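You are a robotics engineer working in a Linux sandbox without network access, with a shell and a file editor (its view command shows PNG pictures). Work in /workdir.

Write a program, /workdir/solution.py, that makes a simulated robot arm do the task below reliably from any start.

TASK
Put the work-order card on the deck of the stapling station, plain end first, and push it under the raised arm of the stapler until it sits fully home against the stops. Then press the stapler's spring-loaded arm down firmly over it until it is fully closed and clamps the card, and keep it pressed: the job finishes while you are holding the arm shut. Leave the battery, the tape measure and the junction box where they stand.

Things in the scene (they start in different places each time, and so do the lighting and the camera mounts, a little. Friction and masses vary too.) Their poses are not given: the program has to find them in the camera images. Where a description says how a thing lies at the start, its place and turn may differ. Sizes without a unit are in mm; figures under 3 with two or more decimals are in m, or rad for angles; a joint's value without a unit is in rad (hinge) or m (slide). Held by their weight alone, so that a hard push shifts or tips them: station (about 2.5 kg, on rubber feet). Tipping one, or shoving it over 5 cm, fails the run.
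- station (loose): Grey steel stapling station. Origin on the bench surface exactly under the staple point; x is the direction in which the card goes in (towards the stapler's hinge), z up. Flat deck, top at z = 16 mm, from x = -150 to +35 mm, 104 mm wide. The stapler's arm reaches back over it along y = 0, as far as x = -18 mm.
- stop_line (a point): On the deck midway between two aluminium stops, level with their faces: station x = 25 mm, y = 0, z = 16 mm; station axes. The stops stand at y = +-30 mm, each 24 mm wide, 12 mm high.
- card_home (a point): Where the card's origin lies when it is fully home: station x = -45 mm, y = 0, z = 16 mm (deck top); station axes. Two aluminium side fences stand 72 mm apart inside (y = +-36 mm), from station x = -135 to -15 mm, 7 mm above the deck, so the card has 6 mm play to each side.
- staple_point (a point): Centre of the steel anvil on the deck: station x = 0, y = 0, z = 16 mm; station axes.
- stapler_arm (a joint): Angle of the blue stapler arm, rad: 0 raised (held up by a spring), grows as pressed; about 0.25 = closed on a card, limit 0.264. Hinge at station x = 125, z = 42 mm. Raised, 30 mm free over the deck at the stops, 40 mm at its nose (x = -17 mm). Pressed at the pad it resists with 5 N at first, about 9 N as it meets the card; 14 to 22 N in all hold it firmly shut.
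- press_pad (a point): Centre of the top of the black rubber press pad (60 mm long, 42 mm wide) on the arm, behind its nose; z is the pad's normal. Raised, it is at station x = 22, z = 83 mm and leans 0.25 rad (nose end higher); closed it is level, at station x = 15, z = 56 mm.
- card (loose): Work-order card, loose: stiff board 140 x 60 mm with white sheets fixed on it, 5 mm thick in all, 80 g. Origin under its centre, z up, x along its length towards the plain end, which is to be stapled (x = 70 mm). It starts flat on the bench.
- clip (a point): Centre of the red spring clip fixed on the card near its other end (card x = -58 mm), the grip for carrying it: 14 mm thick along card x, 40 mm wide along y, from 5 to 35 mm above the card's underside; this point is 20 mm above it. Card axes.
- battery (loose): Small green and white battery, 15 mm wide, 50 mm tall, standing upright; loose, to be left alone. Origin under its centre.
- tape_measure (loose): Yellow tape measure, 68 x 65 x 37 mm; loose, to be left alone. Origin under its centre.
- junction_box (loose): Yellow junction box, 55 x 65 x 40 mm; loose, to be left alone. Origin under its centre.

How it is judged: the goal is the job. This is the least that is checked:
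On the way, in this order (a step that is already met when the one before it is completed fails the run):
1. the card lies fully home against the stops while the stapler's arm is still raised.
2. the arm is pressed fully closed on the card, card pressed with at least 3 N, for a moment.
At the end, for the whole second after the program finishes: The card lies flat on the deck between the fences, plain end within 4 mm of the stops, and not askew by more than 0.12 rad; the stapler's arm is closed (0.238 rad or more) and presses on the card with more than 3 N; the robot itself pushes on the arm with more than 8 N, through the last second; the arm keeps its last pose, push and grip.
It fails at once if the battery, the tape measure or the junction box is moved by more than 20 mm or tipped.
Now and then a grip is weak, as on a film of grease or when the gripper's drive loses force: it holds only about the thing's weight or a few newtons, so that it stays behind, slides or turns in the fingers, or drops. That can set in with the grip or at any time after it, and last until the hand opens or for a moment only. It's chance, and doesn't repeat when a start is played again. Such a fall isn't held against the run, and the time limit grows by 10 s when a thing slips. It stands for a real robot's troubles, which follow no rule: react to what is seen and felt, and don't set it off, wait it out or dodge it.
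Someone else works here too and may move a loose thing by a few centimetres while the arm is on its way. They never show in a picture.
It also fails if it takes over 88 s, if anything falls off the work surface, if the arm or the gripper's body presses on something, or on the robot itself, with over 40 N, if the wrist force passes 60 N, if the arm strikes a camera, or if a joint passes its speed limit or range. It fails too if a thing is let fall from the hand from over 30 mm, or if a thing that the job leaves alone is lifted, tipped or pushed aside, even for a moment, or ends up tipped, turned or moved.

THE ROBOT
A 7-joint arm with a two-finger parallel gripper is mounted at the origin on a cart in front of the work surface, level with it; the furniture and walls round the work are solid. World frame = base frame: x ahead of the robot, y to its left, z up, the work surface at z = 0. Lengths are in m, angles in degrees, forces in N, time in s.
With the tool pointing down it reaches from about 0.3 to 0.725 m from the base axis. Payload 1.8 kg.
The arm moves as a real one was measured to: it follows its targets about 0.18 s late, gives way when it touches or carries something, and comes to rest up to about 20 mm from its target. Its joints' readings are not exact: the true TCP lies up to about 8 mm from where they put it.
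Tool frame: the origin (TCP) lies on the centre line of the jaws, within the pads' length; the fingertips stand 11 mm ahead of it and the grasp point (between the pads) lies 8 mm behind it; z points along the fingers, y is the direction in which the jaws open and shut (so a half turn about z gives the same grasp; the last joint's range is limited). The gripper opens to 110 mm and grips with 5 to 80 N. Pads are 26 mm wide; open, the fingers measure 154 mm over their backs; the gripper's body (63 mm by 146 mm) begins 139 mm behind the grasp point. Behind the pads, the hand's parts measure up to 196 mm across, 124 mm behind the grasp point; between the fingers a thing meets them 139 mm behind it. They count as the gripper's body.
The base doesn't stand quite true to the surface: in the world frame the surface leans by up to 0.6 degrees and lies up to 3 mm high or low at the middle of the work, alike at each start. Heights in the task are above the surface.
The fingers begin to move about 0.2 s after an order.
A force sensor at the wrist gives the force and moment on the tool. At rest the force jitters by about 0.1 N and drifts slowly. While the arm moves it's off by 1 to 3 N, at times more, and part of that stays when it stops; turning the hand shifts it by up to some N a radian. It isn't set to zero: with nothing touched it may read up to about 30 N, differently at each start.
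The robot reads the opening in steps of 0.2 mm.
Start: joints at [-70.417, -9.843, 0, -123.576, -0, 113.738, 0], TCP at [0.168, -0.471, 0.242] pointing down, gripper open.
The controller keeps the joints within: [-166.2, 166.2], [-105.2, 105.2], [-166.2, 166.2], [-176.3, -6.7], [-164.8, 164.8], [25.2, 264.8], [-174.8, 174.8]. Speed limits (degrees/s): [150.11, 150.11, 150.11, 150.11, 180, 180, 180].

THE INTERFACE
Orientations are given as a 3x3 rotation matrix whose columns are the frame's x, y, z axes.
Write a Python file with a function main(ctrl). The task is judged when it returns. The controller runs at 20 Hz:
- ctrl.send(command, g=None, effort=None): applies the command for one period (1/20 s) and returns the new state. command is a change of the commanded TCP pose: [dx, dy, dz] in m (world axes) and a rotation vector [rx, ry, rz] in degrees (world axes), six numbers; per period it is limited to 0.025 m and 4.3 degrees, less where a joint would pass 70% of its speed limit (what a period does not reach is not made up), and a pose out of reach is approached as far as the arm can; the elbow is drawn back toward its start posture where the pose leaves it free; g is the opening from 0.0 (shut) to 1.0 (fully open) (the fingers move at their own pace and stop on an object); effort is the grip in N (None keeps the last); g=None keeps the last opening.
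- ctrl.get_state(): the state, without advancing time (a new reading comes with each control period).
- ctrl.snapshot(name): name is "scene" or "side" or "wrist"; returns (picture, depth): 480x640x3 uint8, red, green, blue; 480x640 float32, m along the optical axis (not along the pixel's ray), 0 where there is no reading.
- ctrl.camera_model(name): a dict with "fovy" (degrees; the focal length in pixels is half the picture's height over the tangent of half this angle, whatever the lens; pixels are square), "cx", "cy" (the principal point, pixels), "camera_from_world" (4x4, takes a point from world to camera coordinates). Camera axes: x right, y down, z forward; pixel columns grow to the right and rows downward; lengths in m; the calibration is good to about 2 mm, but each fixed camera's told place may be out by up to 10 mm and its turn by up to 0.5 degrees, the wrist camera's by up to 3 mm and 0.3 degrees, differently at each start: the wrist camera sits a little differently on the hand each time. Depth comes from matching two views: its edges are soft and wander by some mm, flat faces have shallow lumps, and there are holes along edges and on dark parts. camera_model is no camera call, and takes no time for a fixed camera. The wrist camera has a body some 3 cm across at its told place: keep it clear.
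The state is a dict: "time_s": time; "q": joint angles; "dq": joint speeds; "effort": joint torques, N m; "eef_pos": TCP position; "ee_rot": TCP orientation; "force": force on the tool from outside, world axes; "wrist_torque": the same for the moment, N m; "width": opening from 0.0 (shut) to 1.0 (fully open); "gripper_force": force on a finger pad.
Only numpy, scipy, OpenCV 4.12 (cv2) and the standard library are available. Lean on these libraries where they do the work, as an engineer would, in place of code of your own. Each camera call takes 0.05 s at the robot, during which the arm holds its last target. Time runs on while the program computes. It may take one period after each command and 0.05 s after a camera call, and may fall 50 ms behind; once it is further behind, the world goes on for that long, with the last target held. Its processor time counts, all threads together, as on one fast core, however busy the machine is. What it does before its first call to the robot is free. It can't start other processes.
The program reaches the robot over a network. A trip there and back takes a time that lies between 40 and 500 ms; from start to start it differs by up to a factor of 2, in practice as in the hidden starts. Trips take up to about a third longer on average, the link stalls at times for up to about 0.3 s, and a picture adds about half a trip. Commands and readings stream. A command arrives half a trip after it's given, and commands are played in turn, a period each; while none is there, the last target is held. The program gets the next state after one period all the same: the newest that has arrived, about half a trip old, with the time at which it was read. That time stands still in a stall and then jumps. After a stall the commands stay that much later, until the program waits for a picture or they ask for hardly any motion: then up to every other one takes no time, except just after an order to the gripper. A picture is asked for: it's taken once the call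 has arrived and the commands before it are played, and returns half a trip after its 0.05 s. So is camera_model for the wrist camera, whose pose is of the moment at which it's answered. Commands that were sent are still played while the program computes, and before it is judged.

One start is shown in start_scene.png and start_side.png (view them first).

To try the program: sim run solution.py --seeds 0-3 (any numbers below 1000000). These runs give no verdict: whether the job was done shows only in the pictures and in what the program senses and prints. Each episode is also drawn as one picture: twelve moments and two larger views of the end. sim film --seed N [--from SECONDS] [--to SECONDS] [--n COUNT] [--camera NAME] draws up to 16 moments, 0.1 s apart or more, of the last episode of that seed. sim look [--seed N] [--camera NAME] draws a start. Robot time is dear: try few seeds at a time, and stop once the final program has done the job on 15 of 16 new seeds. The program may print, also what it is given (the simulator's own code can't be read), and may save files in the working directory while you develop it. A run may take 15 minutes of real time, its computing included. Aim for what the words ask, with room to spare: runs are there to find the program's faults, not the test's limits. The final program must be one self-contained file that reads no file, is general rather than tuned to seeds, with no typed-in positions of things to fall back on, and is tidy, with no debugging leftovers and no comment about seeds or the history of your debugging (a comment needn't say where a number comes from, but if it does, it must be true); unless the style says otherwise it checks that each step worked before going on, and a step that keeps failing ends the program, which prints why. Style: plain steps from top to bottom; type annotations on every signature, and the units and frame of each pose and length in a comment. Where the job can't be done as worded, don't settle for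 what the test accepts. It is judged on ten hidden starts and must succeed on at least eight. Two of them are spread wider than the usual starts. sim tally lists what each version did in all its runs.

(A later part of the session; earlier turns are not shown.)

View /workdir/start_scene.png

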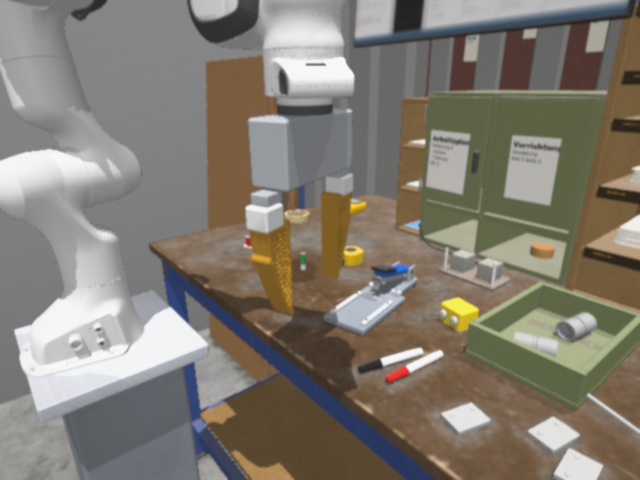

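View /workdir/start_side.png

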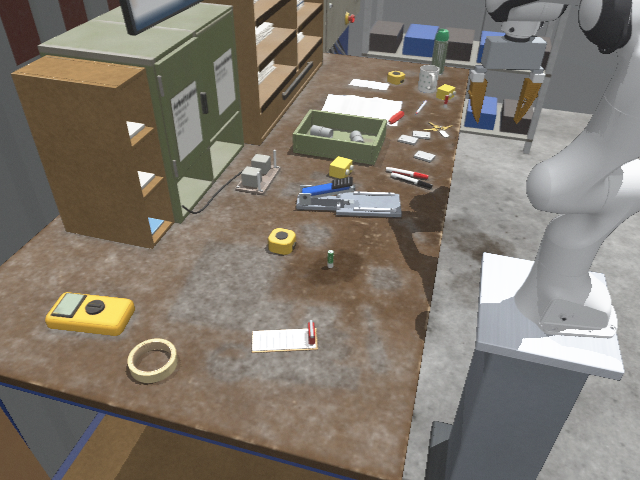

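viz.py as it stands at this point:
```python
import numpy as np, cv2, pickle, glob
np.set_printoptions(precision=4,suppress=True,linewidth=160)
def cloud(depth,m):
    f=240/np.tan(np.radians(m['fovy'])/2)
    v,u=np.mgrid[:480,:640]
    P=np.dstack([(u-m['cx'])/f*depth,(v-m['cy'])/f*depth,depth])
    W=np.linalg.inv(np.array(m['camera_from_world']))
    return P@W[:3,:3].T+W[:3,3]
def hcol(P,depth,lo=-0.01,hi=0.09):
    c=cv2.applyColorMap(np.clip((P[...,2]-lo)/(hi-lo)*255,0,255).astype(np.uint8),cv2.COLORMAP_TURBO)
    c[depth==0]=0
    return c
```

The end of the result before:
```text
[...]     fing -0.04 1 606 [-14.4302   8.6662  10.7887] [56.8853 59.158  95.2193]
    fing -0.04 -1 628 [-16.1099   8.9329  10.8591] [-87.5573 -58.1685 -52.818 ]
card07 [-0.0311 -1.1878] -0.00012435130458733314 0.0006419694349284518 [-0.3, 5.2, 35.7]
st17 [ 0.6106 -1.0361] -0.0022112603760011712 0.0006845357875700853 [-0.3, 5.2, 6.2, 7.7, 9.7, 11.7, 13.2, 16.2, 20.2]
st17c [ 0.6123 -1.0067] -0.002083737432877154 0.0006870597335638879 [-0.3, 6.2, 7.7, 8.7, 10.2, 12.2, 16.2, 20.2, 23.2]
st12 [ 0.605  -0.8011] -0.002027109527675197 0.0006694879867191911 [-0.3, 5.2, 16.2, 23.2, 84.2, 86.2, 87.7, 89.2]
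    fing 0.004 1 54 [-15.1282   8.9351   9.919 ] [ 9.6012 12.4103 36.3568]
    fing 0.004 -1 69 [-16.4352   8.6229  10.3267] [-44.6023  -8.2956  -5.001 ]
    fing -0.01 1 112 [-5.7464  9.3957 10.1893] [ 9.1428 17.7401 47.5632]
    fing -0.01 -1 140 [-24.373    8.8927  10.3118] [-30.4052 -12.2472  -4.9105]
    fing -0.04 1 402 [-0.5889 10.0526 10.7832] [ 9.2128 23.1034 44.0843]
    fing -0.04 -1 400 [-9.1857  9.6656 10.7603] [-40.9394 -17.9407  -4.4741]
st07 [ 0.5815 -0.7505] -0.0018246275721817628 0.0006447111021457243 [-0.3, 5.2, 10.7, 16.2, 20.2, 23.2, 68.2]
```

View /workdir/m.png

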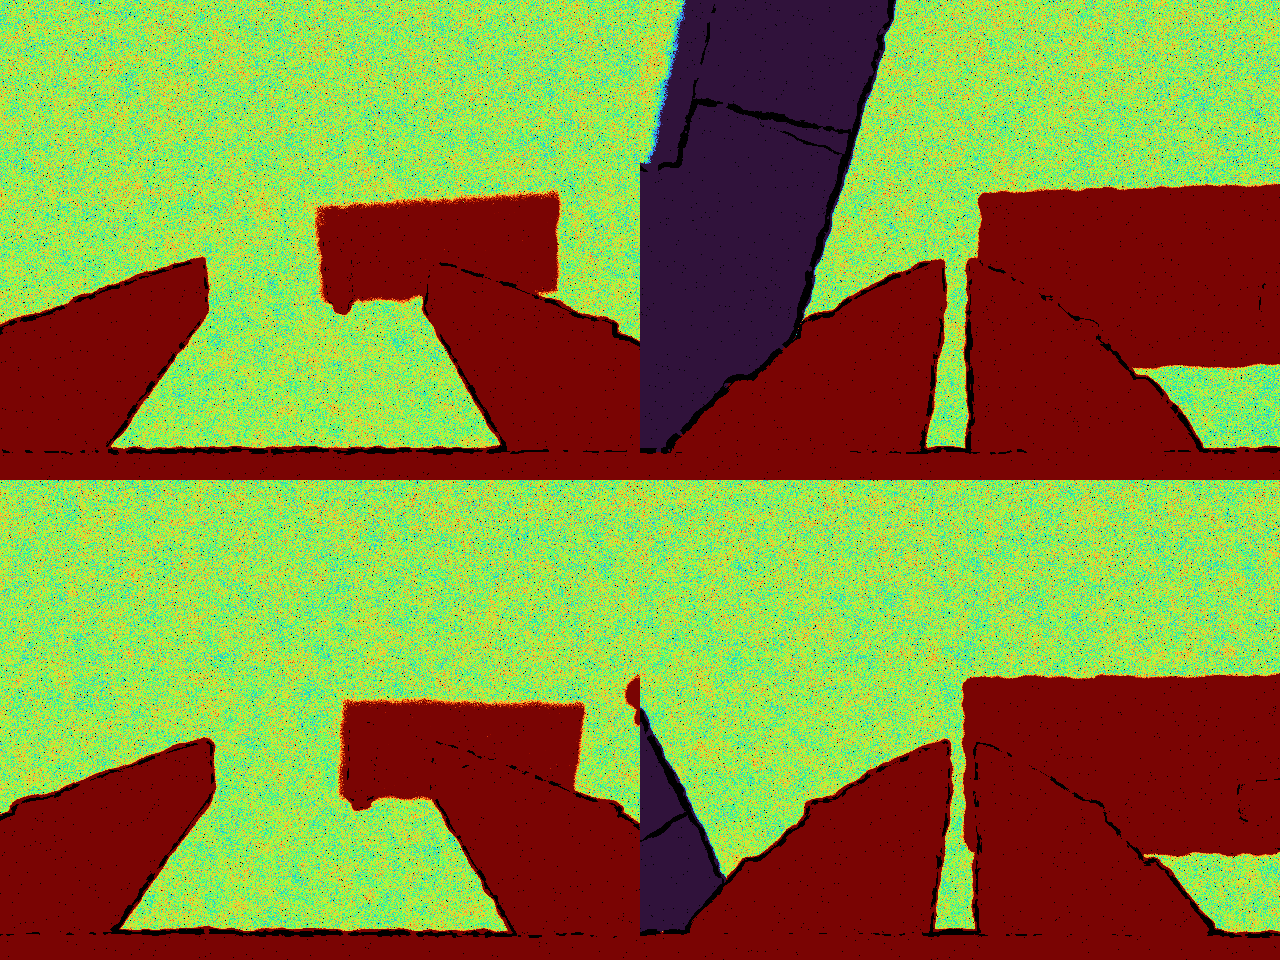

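```bash
cd /workdir; cat > part1.py <<'E'
"""Put the work-order card home in the stapling station, then hold the stapler shut on it.

Lengths are in m, angles in rad, forces in N and times in s. A pose is a 4x4 matrix that takes
points from a thing's own frame to its parent frame, which is the world unless a comment says
otherwise. The station, card and tool frames are those of the task description.
"""
from collections import deque
from dataclasses import dataclass
from typing import Any

import cv2
import numpy as np
from scipy.optimize import least_squares
from scipy.spatial.transform import Rotation

Array = np.ndarray

# Station, m, station frame. A box is (x min, x max, half width).
STATION_BOXES = ((-0.150, 0.035, 0.052), (-0.150, 0.140, 0.035))  # deck, and the base behind it
DECK_Z = 0.016
STOPS_X = 0.025
HOME_X = -0.045  # card origin when fully home
BLUE_X = 0.085  # middle of the blue part of the stapler's arm
PAD_RAISED = np.array([0.022, 0.0, 0.083])
PAD_CLOSED = np.array([0.015, 0.0, 0.056])

# Card, m, card frame.
SHEET_BOXES = ((-0.066, 0.070, 0.027),)  # the white sheets, inside the board's brown margin
SHEET_Z = 0.005
PLAIN_END_X = 0.070
CLIP = np.array([-0.058, 0.0, 0.020])
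CLIP_TOP_Z = 0.035
CLIP_THICKNESS = 0.014


class Setback(Exception):
    """A step did not work; the message says why."""


# ---------------------------------------------------------------- geometry

def make_pose(x: float = 0.0, y: float = 0.0, z: float = 0.0, yaw: float = 0.0) -> Array:
    """Pose shifted by x, y, z (m) and turned by yaw (rad) about z, in its parent frame."""
    cos, sin = np.cos(yaw), np.sin(yaw)
    return np.array([[cos, -sin, 0, x], [sin, cos, 0, y], [0, 0, 1, z], [0, 0, 0, 1]])


def to_parent(pose: Array, points: Array) -> Array:
    """Points (m) of the pose's own frame, in its parent frame."""
    return points @ pose[:3, :3].T + pose[:3, 3]


def to_local(pose: Array, points: Array) -> Array:
    """Points (m) of the pose's parent frame, in its own frame."""
    return (points - pose[:3, 3]) @ pose[:3, :3]


def relative(frame: Array, pose: Array) -> Array:
    """The pose, expressed in the frame; both have the same parent."""
    return np.linalg.inv(frame) @ pose


def yaw_of(pose: Array) -> float:
    """Heading (rad) of the pose's x axis in its parent frame."""
    return float(np.arctan2(pose[1, 0], pose[0, 0]))


def tilt_of(pose: Array) -> float:
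    """Angle (rad) between the z axes of the pose and of its parent frame."""
    return float(np.arccos(np.clip(pose[2, 2], -1.0, 1.0)))


def wrap(angle: float) -> float:
    """The same angle (rad) within -pi..pi."""
    return (angle + np.pi) % (2 * np.pi) - np.pi


def outline_distance(boxes: tuple, xy: Array) -> Array:
    """Signed distance (m, negative inside) of points (m, the boxes' frame) from the outline."""
    distances = []
    for low, high, half_width in boxes:
        dx = np.maximum(low - xy[..., 0], xy[..., 0] - high)
        dy = np.abs(xy[..., 1]) - half_width
        outside = np.hypot(np.maximum(dx, 0), np.maximum(dy, 0))
        distances.append(outside + np.minimum(np.maximum(dx, dy), 0))
    return np.min(distances, axis=0)


def lay_on_plane(guess: Array, points: Array, noise: float) -> Array:
    """Tilt and raise a pose until its xy plane fits most of the points (m, world; noise in m)."""
    local = to_local(guess, points[::max(1, len(points) // 1500)])
    terms = np.column_stack([local[:, :2], np.ones(len(local))])
    plane = np.array([0.0, 0.0, np.median(local[:, 2])])
    for scale in (3 * noise, noise):
        plane = least_squares(lambda p: terms @ p - local[:, 2], plane, jac=lambda p: terms.copy(),
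                              loss="arctan", f_scale=scale, x_scale="jac").x
    change = make_pose(z=plane[2])
    change[:3, :3] = Rotation.align_vectors([-plane[0], -plane[1], 1], [0, 0, 1])[0].as_matrix()
    return guess @ change


# ---------------------------------------------------------------- seeing

@dataclass
class View:
    """One picture with its depth."""
    hsv: Array  # OpenCV's 8-bit hue, saturation and value
    points: Array  # m, world, one per pixel, NaN without a reading
    projection: Array  # 3x4, world (m) to pixels
    bench: Array  # pose whose xy plane is the bench as this picture shows it, world
    height: Array  # m above the bench, one per pixel


def make_view(picture: Array, depth: Array, model: dict, camera: Array, noise: float) -> View:
    """Build a view; camera is its pose (world) and noise the roughness of its depth (m)."""
    rows, columns = depth.shape
    focal = rows / 2 / np.tan(np.radians(model["fovy"]) / 2)
    lens = np.array([[focal, 0, model["cx"]], [0, focal, model["cy"]], [0, 0, 1]])
    depth = cv2.medianBlur(depth, 5)
    depth[depth == 0] = np.nan
    v, u = np.mgrid[:rows, :columns]
    rays = np.dstack([(u - model["cx"]) / focal, (v - model["cy"]) / focal, np.ones(u.shape)])
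    points = to_parent(camera, rays * depth[..., None])
    low = points[in_reach(points) & (np.abs(points[..., 2]) < 0.03)]
    if len(low) < 1000:
        raise Setback("the bench is not in the picture")
    bench = lay_on_plane(np.eye(4), low, noise)
    return View(cv2.cvtColor(picture, cv2.COLOR_RGB2HSV), points, lens @ np.linalg.inv(camera)[:3],
                bench, (points - bench[:3, 3]) @ bench[:3, 2])


def in_reach(points: Array) -> Array:
    """Which points (m, world) lie in front of the robot and roughly within its reach."""
    return (points[..., 0] > 0.2) & (np.hypot(points[..., 0], points[..., 1]) < 0.88)


def coloured(view: View, hue: int) -> Array:
    """Mask of the pixels of a strong colour (OpenCV hue, 0..179) on or just above the bench."""
    off_hue = np.abs((view.hsv[..., 0].astype(int) - hue + 90) % 180 - 90)
    strong = (view.hsv[..., 1] > 130) & (view.hsv[..., 2] > 45)
    near_bench = in_reach(view.points) & (view.height > -0.01) & (view.height < 0.12)
    return (off_hue <= HUE_SPREAD[hue]) & strong & near_bench


RED, BLUE = 0, 109
HUE_SPREAD = {RED: 5, BLUE: 10}


def blobs(view: View, mask: Array, gap: int, least: int) -> list[Array]:
    """Points (m, world) of each patch of the mask; gap and least size are in pixels."""
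    count, labels = cv2.connectedComponents(cv2.dilate(mask.astype(np.uint8), np.ones((gap, gap))))
    labels, points = labels[mask], view.points[mask]
    patches = [points[labels == label] for label in range(1, count)]
    return [patch for patch in patches if len(patch) >= least]


def plane_to_pixels(view: View, plane: Array) -> Array:
    """Homography from x, y (m) in the pose's own frame to the view's pixels."""
    return (view.projection @ plane)[:, [0, 1, 3]]


def search_outline(view: View, evidence: Array, boxes: tuple, guess: Array, pivot_x: float,
                   shift: float, turn: float) -> tuple[float, Array]:
    """Slide and turn an outline over a picture that is positive on the thing and negative off it.

    guess is the pose of the thing's top face (world). It turns by up to turn (rad) about the point
    at pivot_x (m, its own frame) and slides by up to shift (m). Gives a score (at most 1) and the
    best pose.
    """
    cell, rim = 0.003, 0.015  # m: size of a template cell, width of the band round the outline
    half_width = max(box[2] for box in boxes) + rim
    xs = np.arange(min(box[0] for box in boxes) - rim, max(box[1] for box in boxes) + rim, cell)
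    ys = np.arange(-half_width, half_width, cell)
    distance = outline_distance(boxes, np.dstack(np.meshgrid(xs, ys)))
    template = (-np.sign(distance) * (np.abs(distance) < rim)).astype(np.float32)
    margin = round(shift / cell)
    cells = np.array([[cell, 0, xs[0] - margin * cell], [0, cell, ys[0] - margin * cell], [0, 0, 1]])
    size = (len(xs) + 2 * margin, len(ys) + 2 * margin)
    evidence = evidence.astype(np.float32)
    best = (-np.inf, guess)
    for yaw in np.linspace(-turn, turn, 2 * round(turn / 0.05) + 1):
        turned = guess @ make_pose(pivot_x, yaw=yaw) @ make_pose(-pivot_x)
        flat = cv2.warpPerspective(evidence, plane_to_pixels(view, turned) @ cells, size,
                                   flags=cv2.INTER_LINEAR | cv2.WARP_INVERSE_MAP)
        _, score, _, (u, v) = cv2.minMaxLoc(cv2.matchTemplate(flat, template, cv2.TM_CCORR))
        if score > best[0]:
            best = (score, turned @ make_pose((u - margin) * cell, (v - margin) * cell))
    return best[0] / np.abs(template).sum(), best[1]


def fit_outline(view: View, on: Array, off: Array, boxes: tuple, guess: Array) -> tuple[float, Array]:
    """Refine the pose of a top face (world) on the border between the masks on and off it.

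    Gives the length of outline (m) that the border confirms, and the pose.
    """
    cross = cv2.getStructuringElement(cv2.MORPH_CROSS, (3, 3))
    border = (on & (cv2.dilate(off.astype(np.uint8), cross) > 0)
              | off & (cv2.dilate(on.astype(np.uint8), cross) > 0))
    v, u = np.nonzero(border)
    mapped = np.column_stack([u, v, np.ones(len(u))]) @ np.linalg.inv(plane_to_pixels(view, guess)).T
    points = np.column_stack([mapped[:, :2] / mapped[:, 2:], np.zeros(len(u))])  # m, guess frame
    points = points[np.abs(outline_distance(boxes, points)) < 0.008]
    if len(points) < 50:
        return 0.0, guess

    def misfit(change: Array) -> Array:
        """Distances (m) from the outline after a change of x, y (m) and yaw (rad)."""
        return outline_distance(boxes, to_local(make_pose(*change[:2], yaw=change[2]), points))

    fit = least_squares(misfit, np.zeros(3), loss="cauchy", f_scale=0.001, x_scale=[1, 1, 10])
    change = make_pose(*fit.x[:2], yaw=fit.x[2])
    low = min(box[0] for box in boxes)
    agreeing = to_local(change, points[np.abs(fit.fun) < 0.002])
    step = 0.01  # m: the outline is counted in pieces of this length
    pieces = np.unique(np.round((agreeing[:, :2] - [low, 0]) / step), axis=0)
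    return step * len(pieces), guess @ change


def on_bench(view: View, point: Array, yaw: float = 0.0) -> Array:
    """Pose (world) on the bench under a point (m, world), headed at yaw (rad, world)."""
    x, y, _ = to_local(view.bench, point)
    return view.bench @ make_pose(x, y, yaw=yaw)


def spot_station(view: View) -> Array:
    """Rough station pose (world) from afar: a raised plate of the right shape under a blue arm."""
    evidence = np.nan_to_num(np.clip(view.height / (DECK_Z / 2) - 1, -1, 1))
    found = [search_outline(view, evidence, STATION_BOXES,
                            on_bench(view, blue.mean(axis=0)) @ make_pose(-BLUE_X, z=DECK_Z),
                            BLUE_X, 0.02, np.pi)
             for blue in blobs(view, coloured(view, BLUE) & (view.height > 0.03), 3, 30)]
    score, deck = max(found, key=lambda item: item[0], default=(0.0, None))
    DBG('spot_station', score, len(found))
    if score < 0.15:
        raise Setback("the station is not to be seen")
    return deck @ make_pose(z=-DECK_Z)


def spot_card(view: View) -> Array:
    """Rough card pose (world) from afar: a white rectangle with something red at one end."""
    whiteness = view.hsv[..., 2] * (1 - view.hsv[..., 1] / 255)
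    bench_level = np.median(whiteness[in_reach(view.points) & (np.abs(view.height) < 0.01)])
    evidence = np.clip((whiteness - bench_level) / 50 - 1, -1, 1)
    found = [search_outline(view, evidence, SHEET_BOXES,
                            on_bench(view, red.mean(axis=0)) @ make_pose(-CLIP[0], z=SHEET_Z),
                            CLIP[0], 0.02, np.pi)
             for red in blobs(view, coloured(view, RED), 5, 6)]
    score, sheet = max(found, key=lambda item: item[0], default=(0.0, None))
    DBG('spot_card', sorted(round(float(f[0]),2) for f in found))
    if score < 0.4:
        raise Setback("the card is not to be seen")
    return sheet @ make_pose(z=-SHEET_Z)


def measure_station(view: View, guess: Array) -> Array:
    """Station pose (world) from the deck's edges in a close view, within some cm of the guess."""
    on = (view.height > DECK_Z / 2) & (view.height < DECK_Z + 0.012)
    off = view.height <= DECK_Z / 2
    deck = on_bench(view, guess[:3, 3], yaw_of(guess)) @ make_pose(z=DECK_Z)
    score, deck = search_outline(view, on.astype(int) - off, STATION_BOXES, deck, HOME_X, 0.07, 0.45)
    confirmed, deck = fit_outline(view, on, off, STATION_BOXES, deck)
    DBG('station', round(score,2), confirmed)
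    if confirmed < 0.18:
        raise Setback("the station's deck is not where it was expected")
    return deck @ make_pose(z=-DECK_Z)


def fit_card(view: View, guess: Array) -> tuple[float, Array]:
    """Fit the card's plane and edges near a guessed pose (world): a score and the pose."""
    pale = view.hsv[..., 1] < 70
    sheet = guess @ make_pose(z=SHEET_Z)
    score = 0.0
    for shift, turn, slack in ((0.015, 0.3, 0.035), (0.006, 0.05, 0.004)):  # m, rad, m
        local = to_local(sheet, view.points[pale])
        middle = (np.abs(local[:, 0]) < 0.04) & (np.abs(local[:, 1]) < 0.018)
        middle &= np.abs(local[:, 2]) < slack
        if middle.sum() < 200:
            return 0.0, guess
        sheet = lay_on_plane(sheet, view.points[pale][middle], 0.001)
        above = (view.points - sheet[:3, 3]) @ sheet[:3, 2]  # m over the sheet
        on = pale & (np.abs(above) < SHEET_Z / 2)
        off = ~on & (above < SHEET_Z / 2)
        score, sheet = search_outline(view, on.astype(int) - off, SHEET_BOXES, sheet, CLIP[0],
                                      shift, turn)
    confirmed, sheet = fit_outline(view, on, off, SHEET_BOXES, sheet)
    DBG('card', round(score,2), confirmed)
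    return (score if confirmed >= 0.12 else 0.0), sheet @ make_pose(z=-SHEET_Z)


def measure_card(view: View) -> Array:
    """Pose (world) of the loose card in a close view, starting from its red clip."""
    found = []
    for red in blobs(view, coloured(view, RED), 15, 60):
        (x, y), (first, second), angle = cv2.minAreaRect(red[:, :2].astype(np.float32))
        yaw = np.radians(angle + (90 if first > second else 0))  # across the clip's long side
        underside = np.percentile(red[:, 2], 90) - CLIP_TOP_Z
        found += [fit_card(view, make_pose(x, y, underside, yaw + flip) @ make_pose(-CLIP[0]))
                  for flip in (0.0, np.pi)]
    score, card = max(found, key=lambda item: item[0], default=(0.0, None))
    if score < 0.25:
        raise Setback("the wrist camera does not find the card lying clip up")
    return card
E
cat > an2.py <<'E'
from viz import *
import time
src=open('part1.py').read()
def DBG(*a): print('     ',*a)
exec(src)
def ortho(view,im,T,x0,x1,hw,s=4000):
    A=np.array([[1/s,0,x0],[0,-1/s,hw],[0,0,1]])
    o=cv2.warpPerspective(im,plane_to_pixels(view,T)@A,(int((x1-x0)*s),int(2*hw*s)),flags=cv2.INTER_CUBIC|cv2.WARP_INVERSE_MAP)
    return o,np.linalg.inv(A)
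def draw(o,Ai,boxes):
    for l,h,w in boxes:
        p=np.array([[l,w,1],[h,w,1],[h,-w,1],[l,-w,1]])@Ai.T
        cv2.polylines(o,[p[:,:2].round().astype(np.int32)],True,(0,255,0),1)
    return o
def show(T): return np.r_[T[:3,3]*1e3,np.degrees([yaw_of(T),tilt_of(T)])].round(1)
if __name__=='__main__':
  A=[];B=[]
  for fn in sorted(glob.glob('d/p1*')):
    log,shots=pickle.load(open(fn,'rb'))
    for tag,im,d,m,st in shots:
        t=time.process_time()
        v=make_view(im,d,m,np.linalg.inv(m['camera_from_world']),.004 if tag=='side' else .001);t1=time.process_time()
        bgr=im[...,::-1].copy()
        if tag=='side':
            S=spot_station(v);C=spot_card(v);print(tag,show(S),show(C))
        elif tag.startswith('card'):
            c=measure_card(v);print(tag,show(c))
            A.append(draw(*ortho(v,bgr,c@make_pose(z=.005),-.09,.09,.045),SHEET_BOXES))
        else:
            s=measure_station(v,S);print(tag,show(s))
            if tag in('st17','st07'):B.append(draw(*ortho(v,bgr,s@make_pose(z=.016),-.18,.18,.07),STATION_BOXES))
        print('   t',round(t1-t,3),round(time.process_time()-t1,3))
  cv2.imwrite('m.png',np.vstack([np.hstack(A[:2]),np.hstack(A[2:])]+B[:3]))
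E
OMP_NUM_THREADS=1 OPENBLAS_NUM_THREADS=1 python3 an2.py
```

View /workdir/m.png

```text
      spot_station 0.38189477 1
      spot_card [0.52, 0.55]
side [ 501.3 -102.    -1.6   20.     0.5] [648.2 254.9  -4.6 -20.    0.5]
   t 0.039 0.144
      card 0.17 0.32
      card 0.82 0.35000000000000003
card15 [653.7 250.7   2.9 -17.4   1. ]
   t 0.023 0.058
      card 0.15 0.16
      card 0.71 0.3
card07 [652.5 252.4   2.8 -17.3   1.1]
   t 0.016 0.053
      station 0.65 0.63
st17 [ 502.4 -113.3    3.3   19.8    1.2]
   t 0.017 0.037
      station 0.57 0.56
st17c [ 503.1 -113.3    3.3   19.9    1.1]
   t 0.021 0.021
      station 0.46 0.39
st12 [ 499.5 -109.3    2.2   21.6    1.1]
   t 0.015 0.019
      station 0.36 0.34
st07 [ 492.6 -109.7    2.3   21.7    1. ]
   t 0.015 0.031
      spot_station 0.46761304 1
      spot_card [0.54, 0.65]
side [598.  133.9 -13.2 -20.    0.4] [ 524.  -280.   -14.2  -68.6    0.4]
   t 0.021 0.143
      card 0.76 0.39
card15 [ 523.4 -305.8    1.2  -67.6    1.7]
   t 0.022 0.031
      card 0.67 0.29
card07 [ 524.2 -303.2    1.6  -67.4    1.3]
   t 0.016 0.035
      station 0.62 0.63
st17 [589.8 115.4  -1.1 -19.5   1.2]
   t 0.017 0.036
      station 0.54 0.54
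st17c [590.5 115.2  -1.  -19.4   1.2]
   t 0.018 0.029
      station 0.46 0.42
st12 [590.9 119.4   0.4 -18.8   1. ]
   t 0.015 0.019
      station 0.41 0.38
st07 [590.4 121.2   0.4 -18.5   1. ]
   t 0.015 0.03
```

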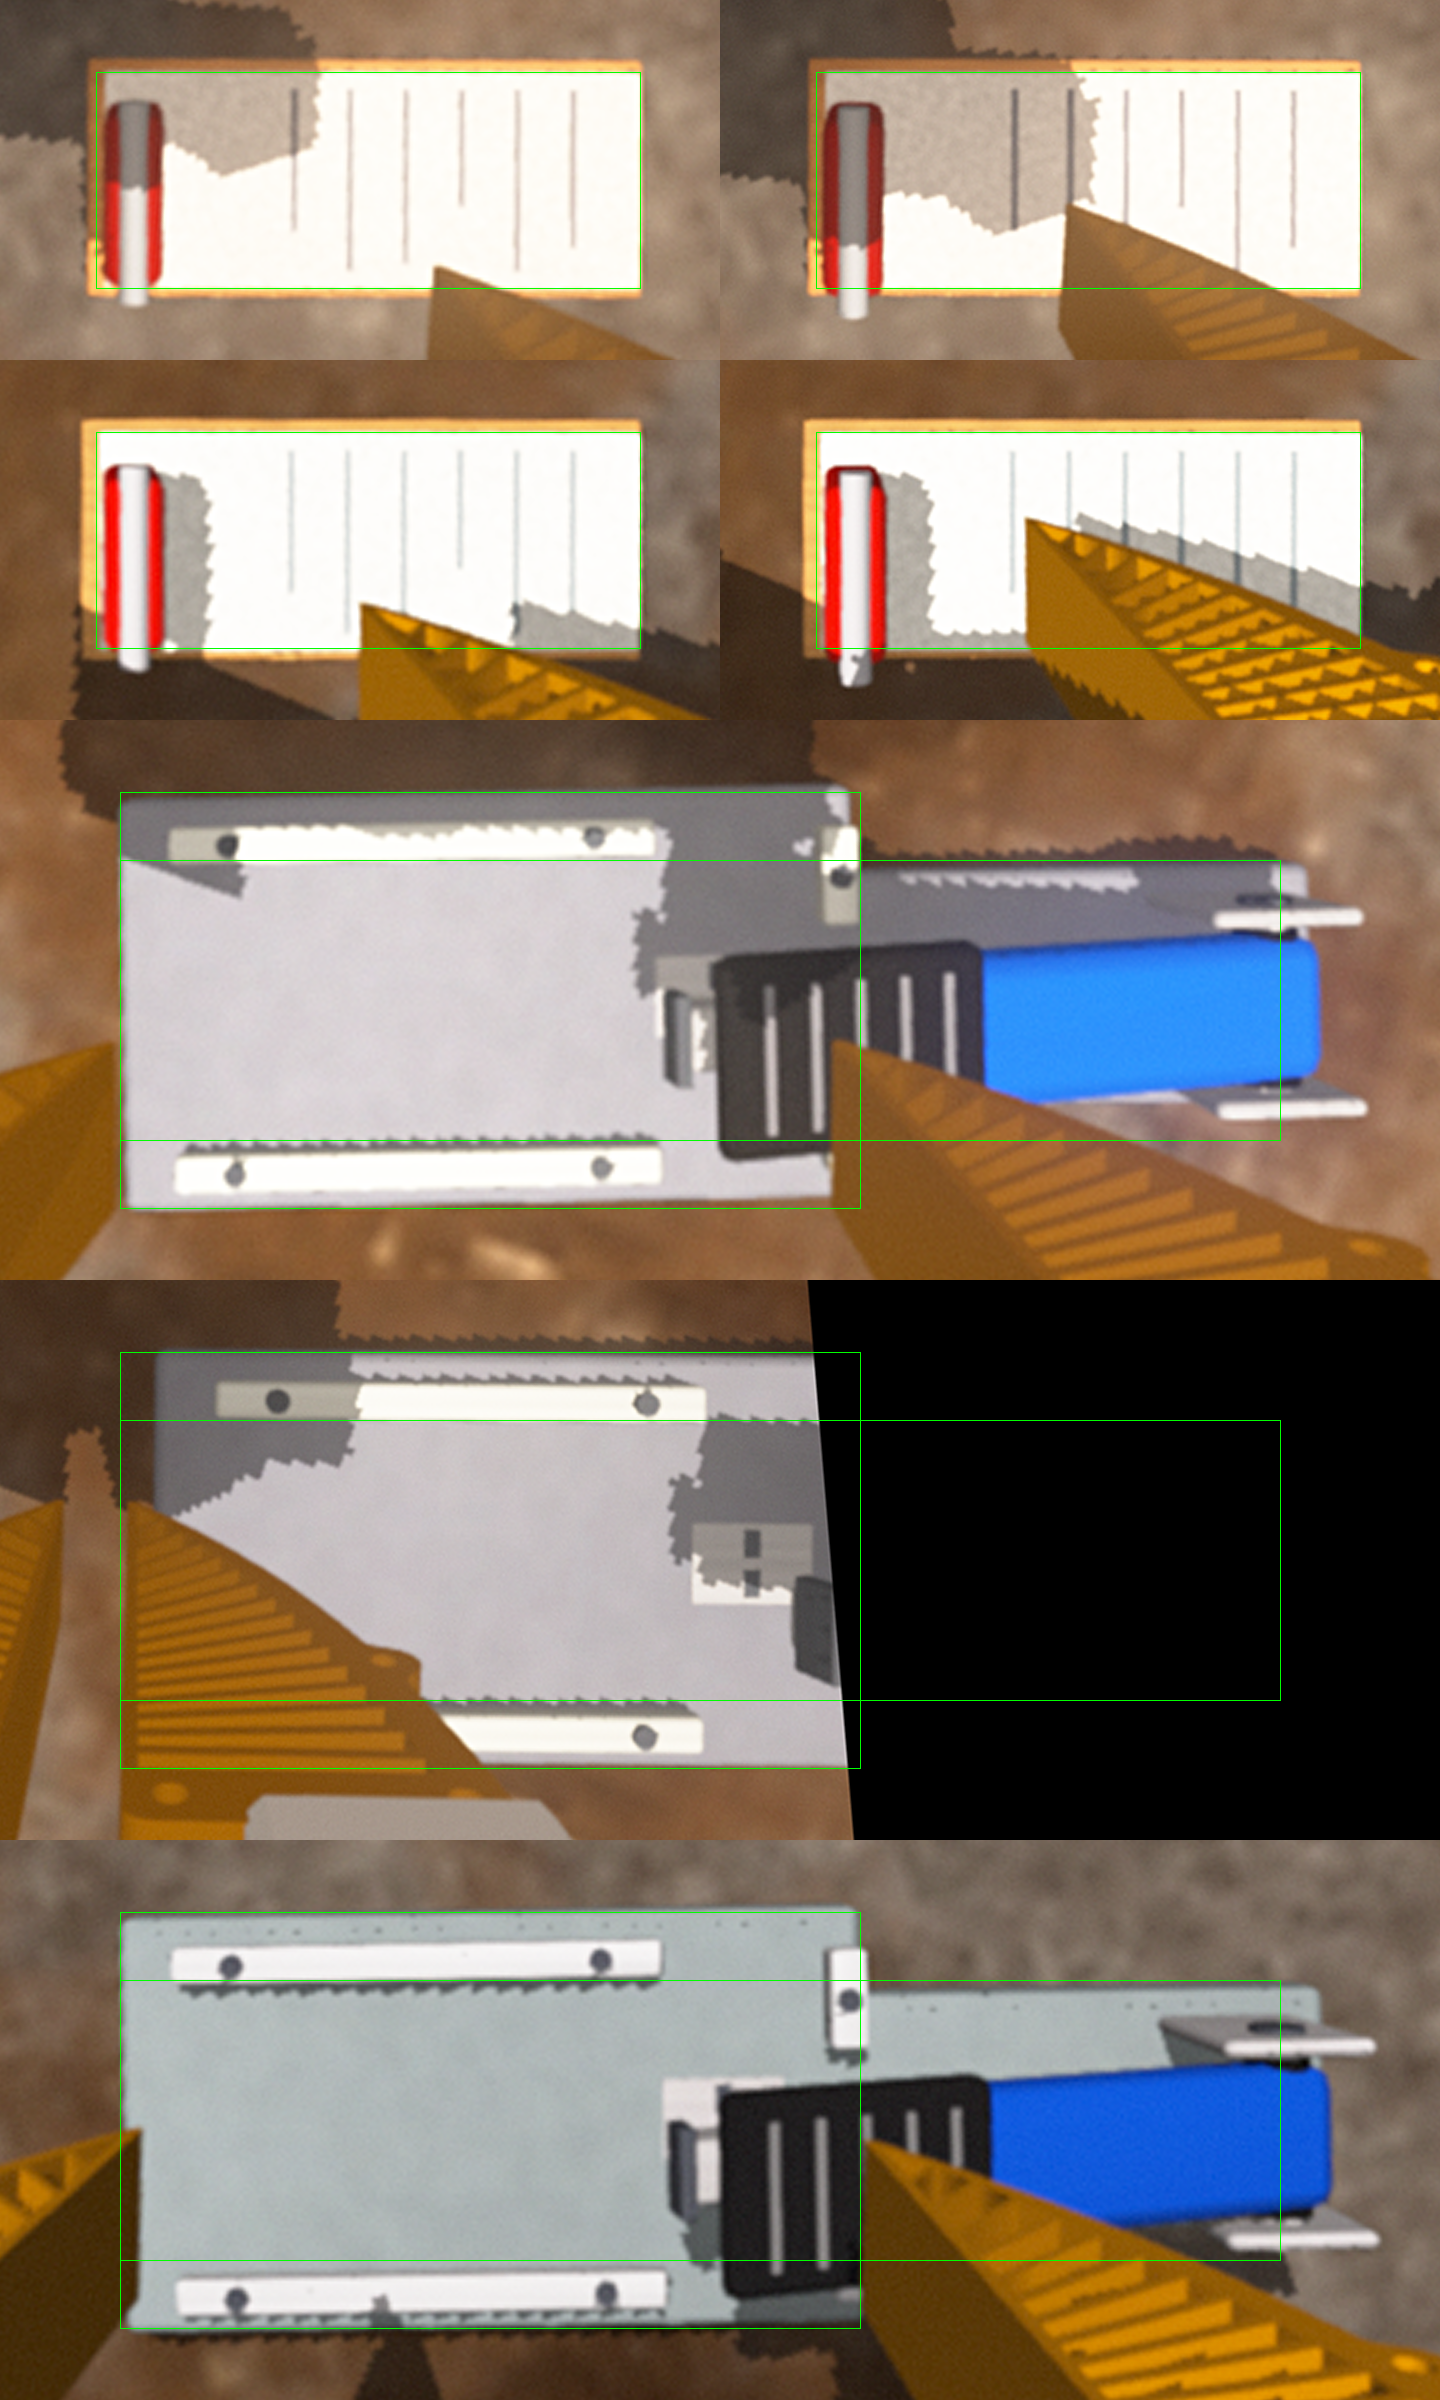

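```bash
cd /workdir; python3 - <<'E'
s=open('part1.py').read()
s=s.replace("(-0.150, 0.140, 0.035))","(-0.150, 0.149, 0.032))")
s=s.replace('''    on = (view.height > DECK_Z / 2) & (view.height < DECK_Z + 0.012)
    off = view.height <= DECK_Z / 2
''','''    clear = clear_of(view.height > DECK_Z + 0.016)
    on = clear & (view.height > DECK_Z / 2)
    off = clear & (view.height <= DECK_Z / 2)
''')
s=s.replace('''def plane_to_pixels''','''def clear_of(mask: Array) -> Array:
    """Mask of the pixels outside the blurred depth edge of the things in the given mask."""
    return cv2.dilate(mask.astype(np.uint8), np.ones((11, 11))) == 0


def plane_to_pixels''')
s=s.replace('''        on = pale & (np.abs(above) < SHEET_Z / 2)
        off = ~on & (above < SHEET_Z / 2)
''','''        clear = clear_of(above > 0.012)
        on = clear & pale & (np.abs(above) < SHEET_Z / 2)
        off = clear & ~on & (above < SHEET_Z / 2)
''')
open('part1.py','w').write(s)
s=open('an2.py').read()
s=s.replace("if tag in('st17','st07'):B.append(draw(*ortho(v,bgr,s@make_pose(z=.016),-.18,.18,.07),STATION_BOXES))","""if tag in('st17','st07'):
                hc=cv2.applyColorMap(np.clip(np.nan_to_num(v.height)/.032*255,0,255).astype(np.uint8),cv2.COLORMAP_TURBO)
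                B.append(np.hstack([draw(*ortho(v,x,s@make_pose(z=.016),-.18,.18,.07,2700),STATION_BOXES) for x in (bgr,hc)]))""").replace("np.vstack([np.hstack(A[:2]),np.hstack(A[2:])]+B[:3])","np.vstack(B)")
open('an2.py','w').write(s)
E
python3 an2.py | grep -v "   t "
```

View /workdir/m.png

```text
      spot_station 0.39487696 1
      spot_card [0.52, 0.55]
side [ 497.5 -101.    -1.6   22.9    0.5] [648.2 254.9  -4.6 -20.    0.5]
      card 0.17 0.33
      card 0.77 0.31
card15 [653.7 250.8   2.9 -17.4   1. ]
      card 0.15 0.16
      card 0.67 0.28
card07 [652.4 252.5   2.8 -17.3   1.1]
      station 0.64 0.5700000000000001
st17 [ 502.1 -112.5    3.3   20.5    1.2]
      station 0.56 0.45
st17c [ 502.5 -112.3    3.3   20.7    1.1]
      station 0.43 0.37
st12 [ 500.1 -108.9    2.2   21.6    1.1]
      station 0.33 0.28
st07 [ 489.2 -111.     2.3   21.7    1. ]
      spot_station 0.47208634 1
      spot_card [0.54, 0.65]
side [598.  133.9 -13.2 -20.    0.4] [ 524.  -280.   -14.2  -68.6    0.4]
      card 0.71 0.32
card15 [ 523.4 -305.6    1.2  -67.5    1.7]
      card 0.64 0.26
card07 [ 524.2 -303.1    1.6  -67.5    1.3]
      station 0.6 0.56
st17 [590.1 116.1  -1.1 -19.    1.2]
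      station 0.53 0.44
st17c [590.5 116.   -1.  -18.9   1.2]
      station 0.43 0.43
st12 [590.9 119.4   0.4 -18.8   1. ]
      station 0.37 0.37
st07 [590.4 121.2   0.4 -18.5   1. ]
```

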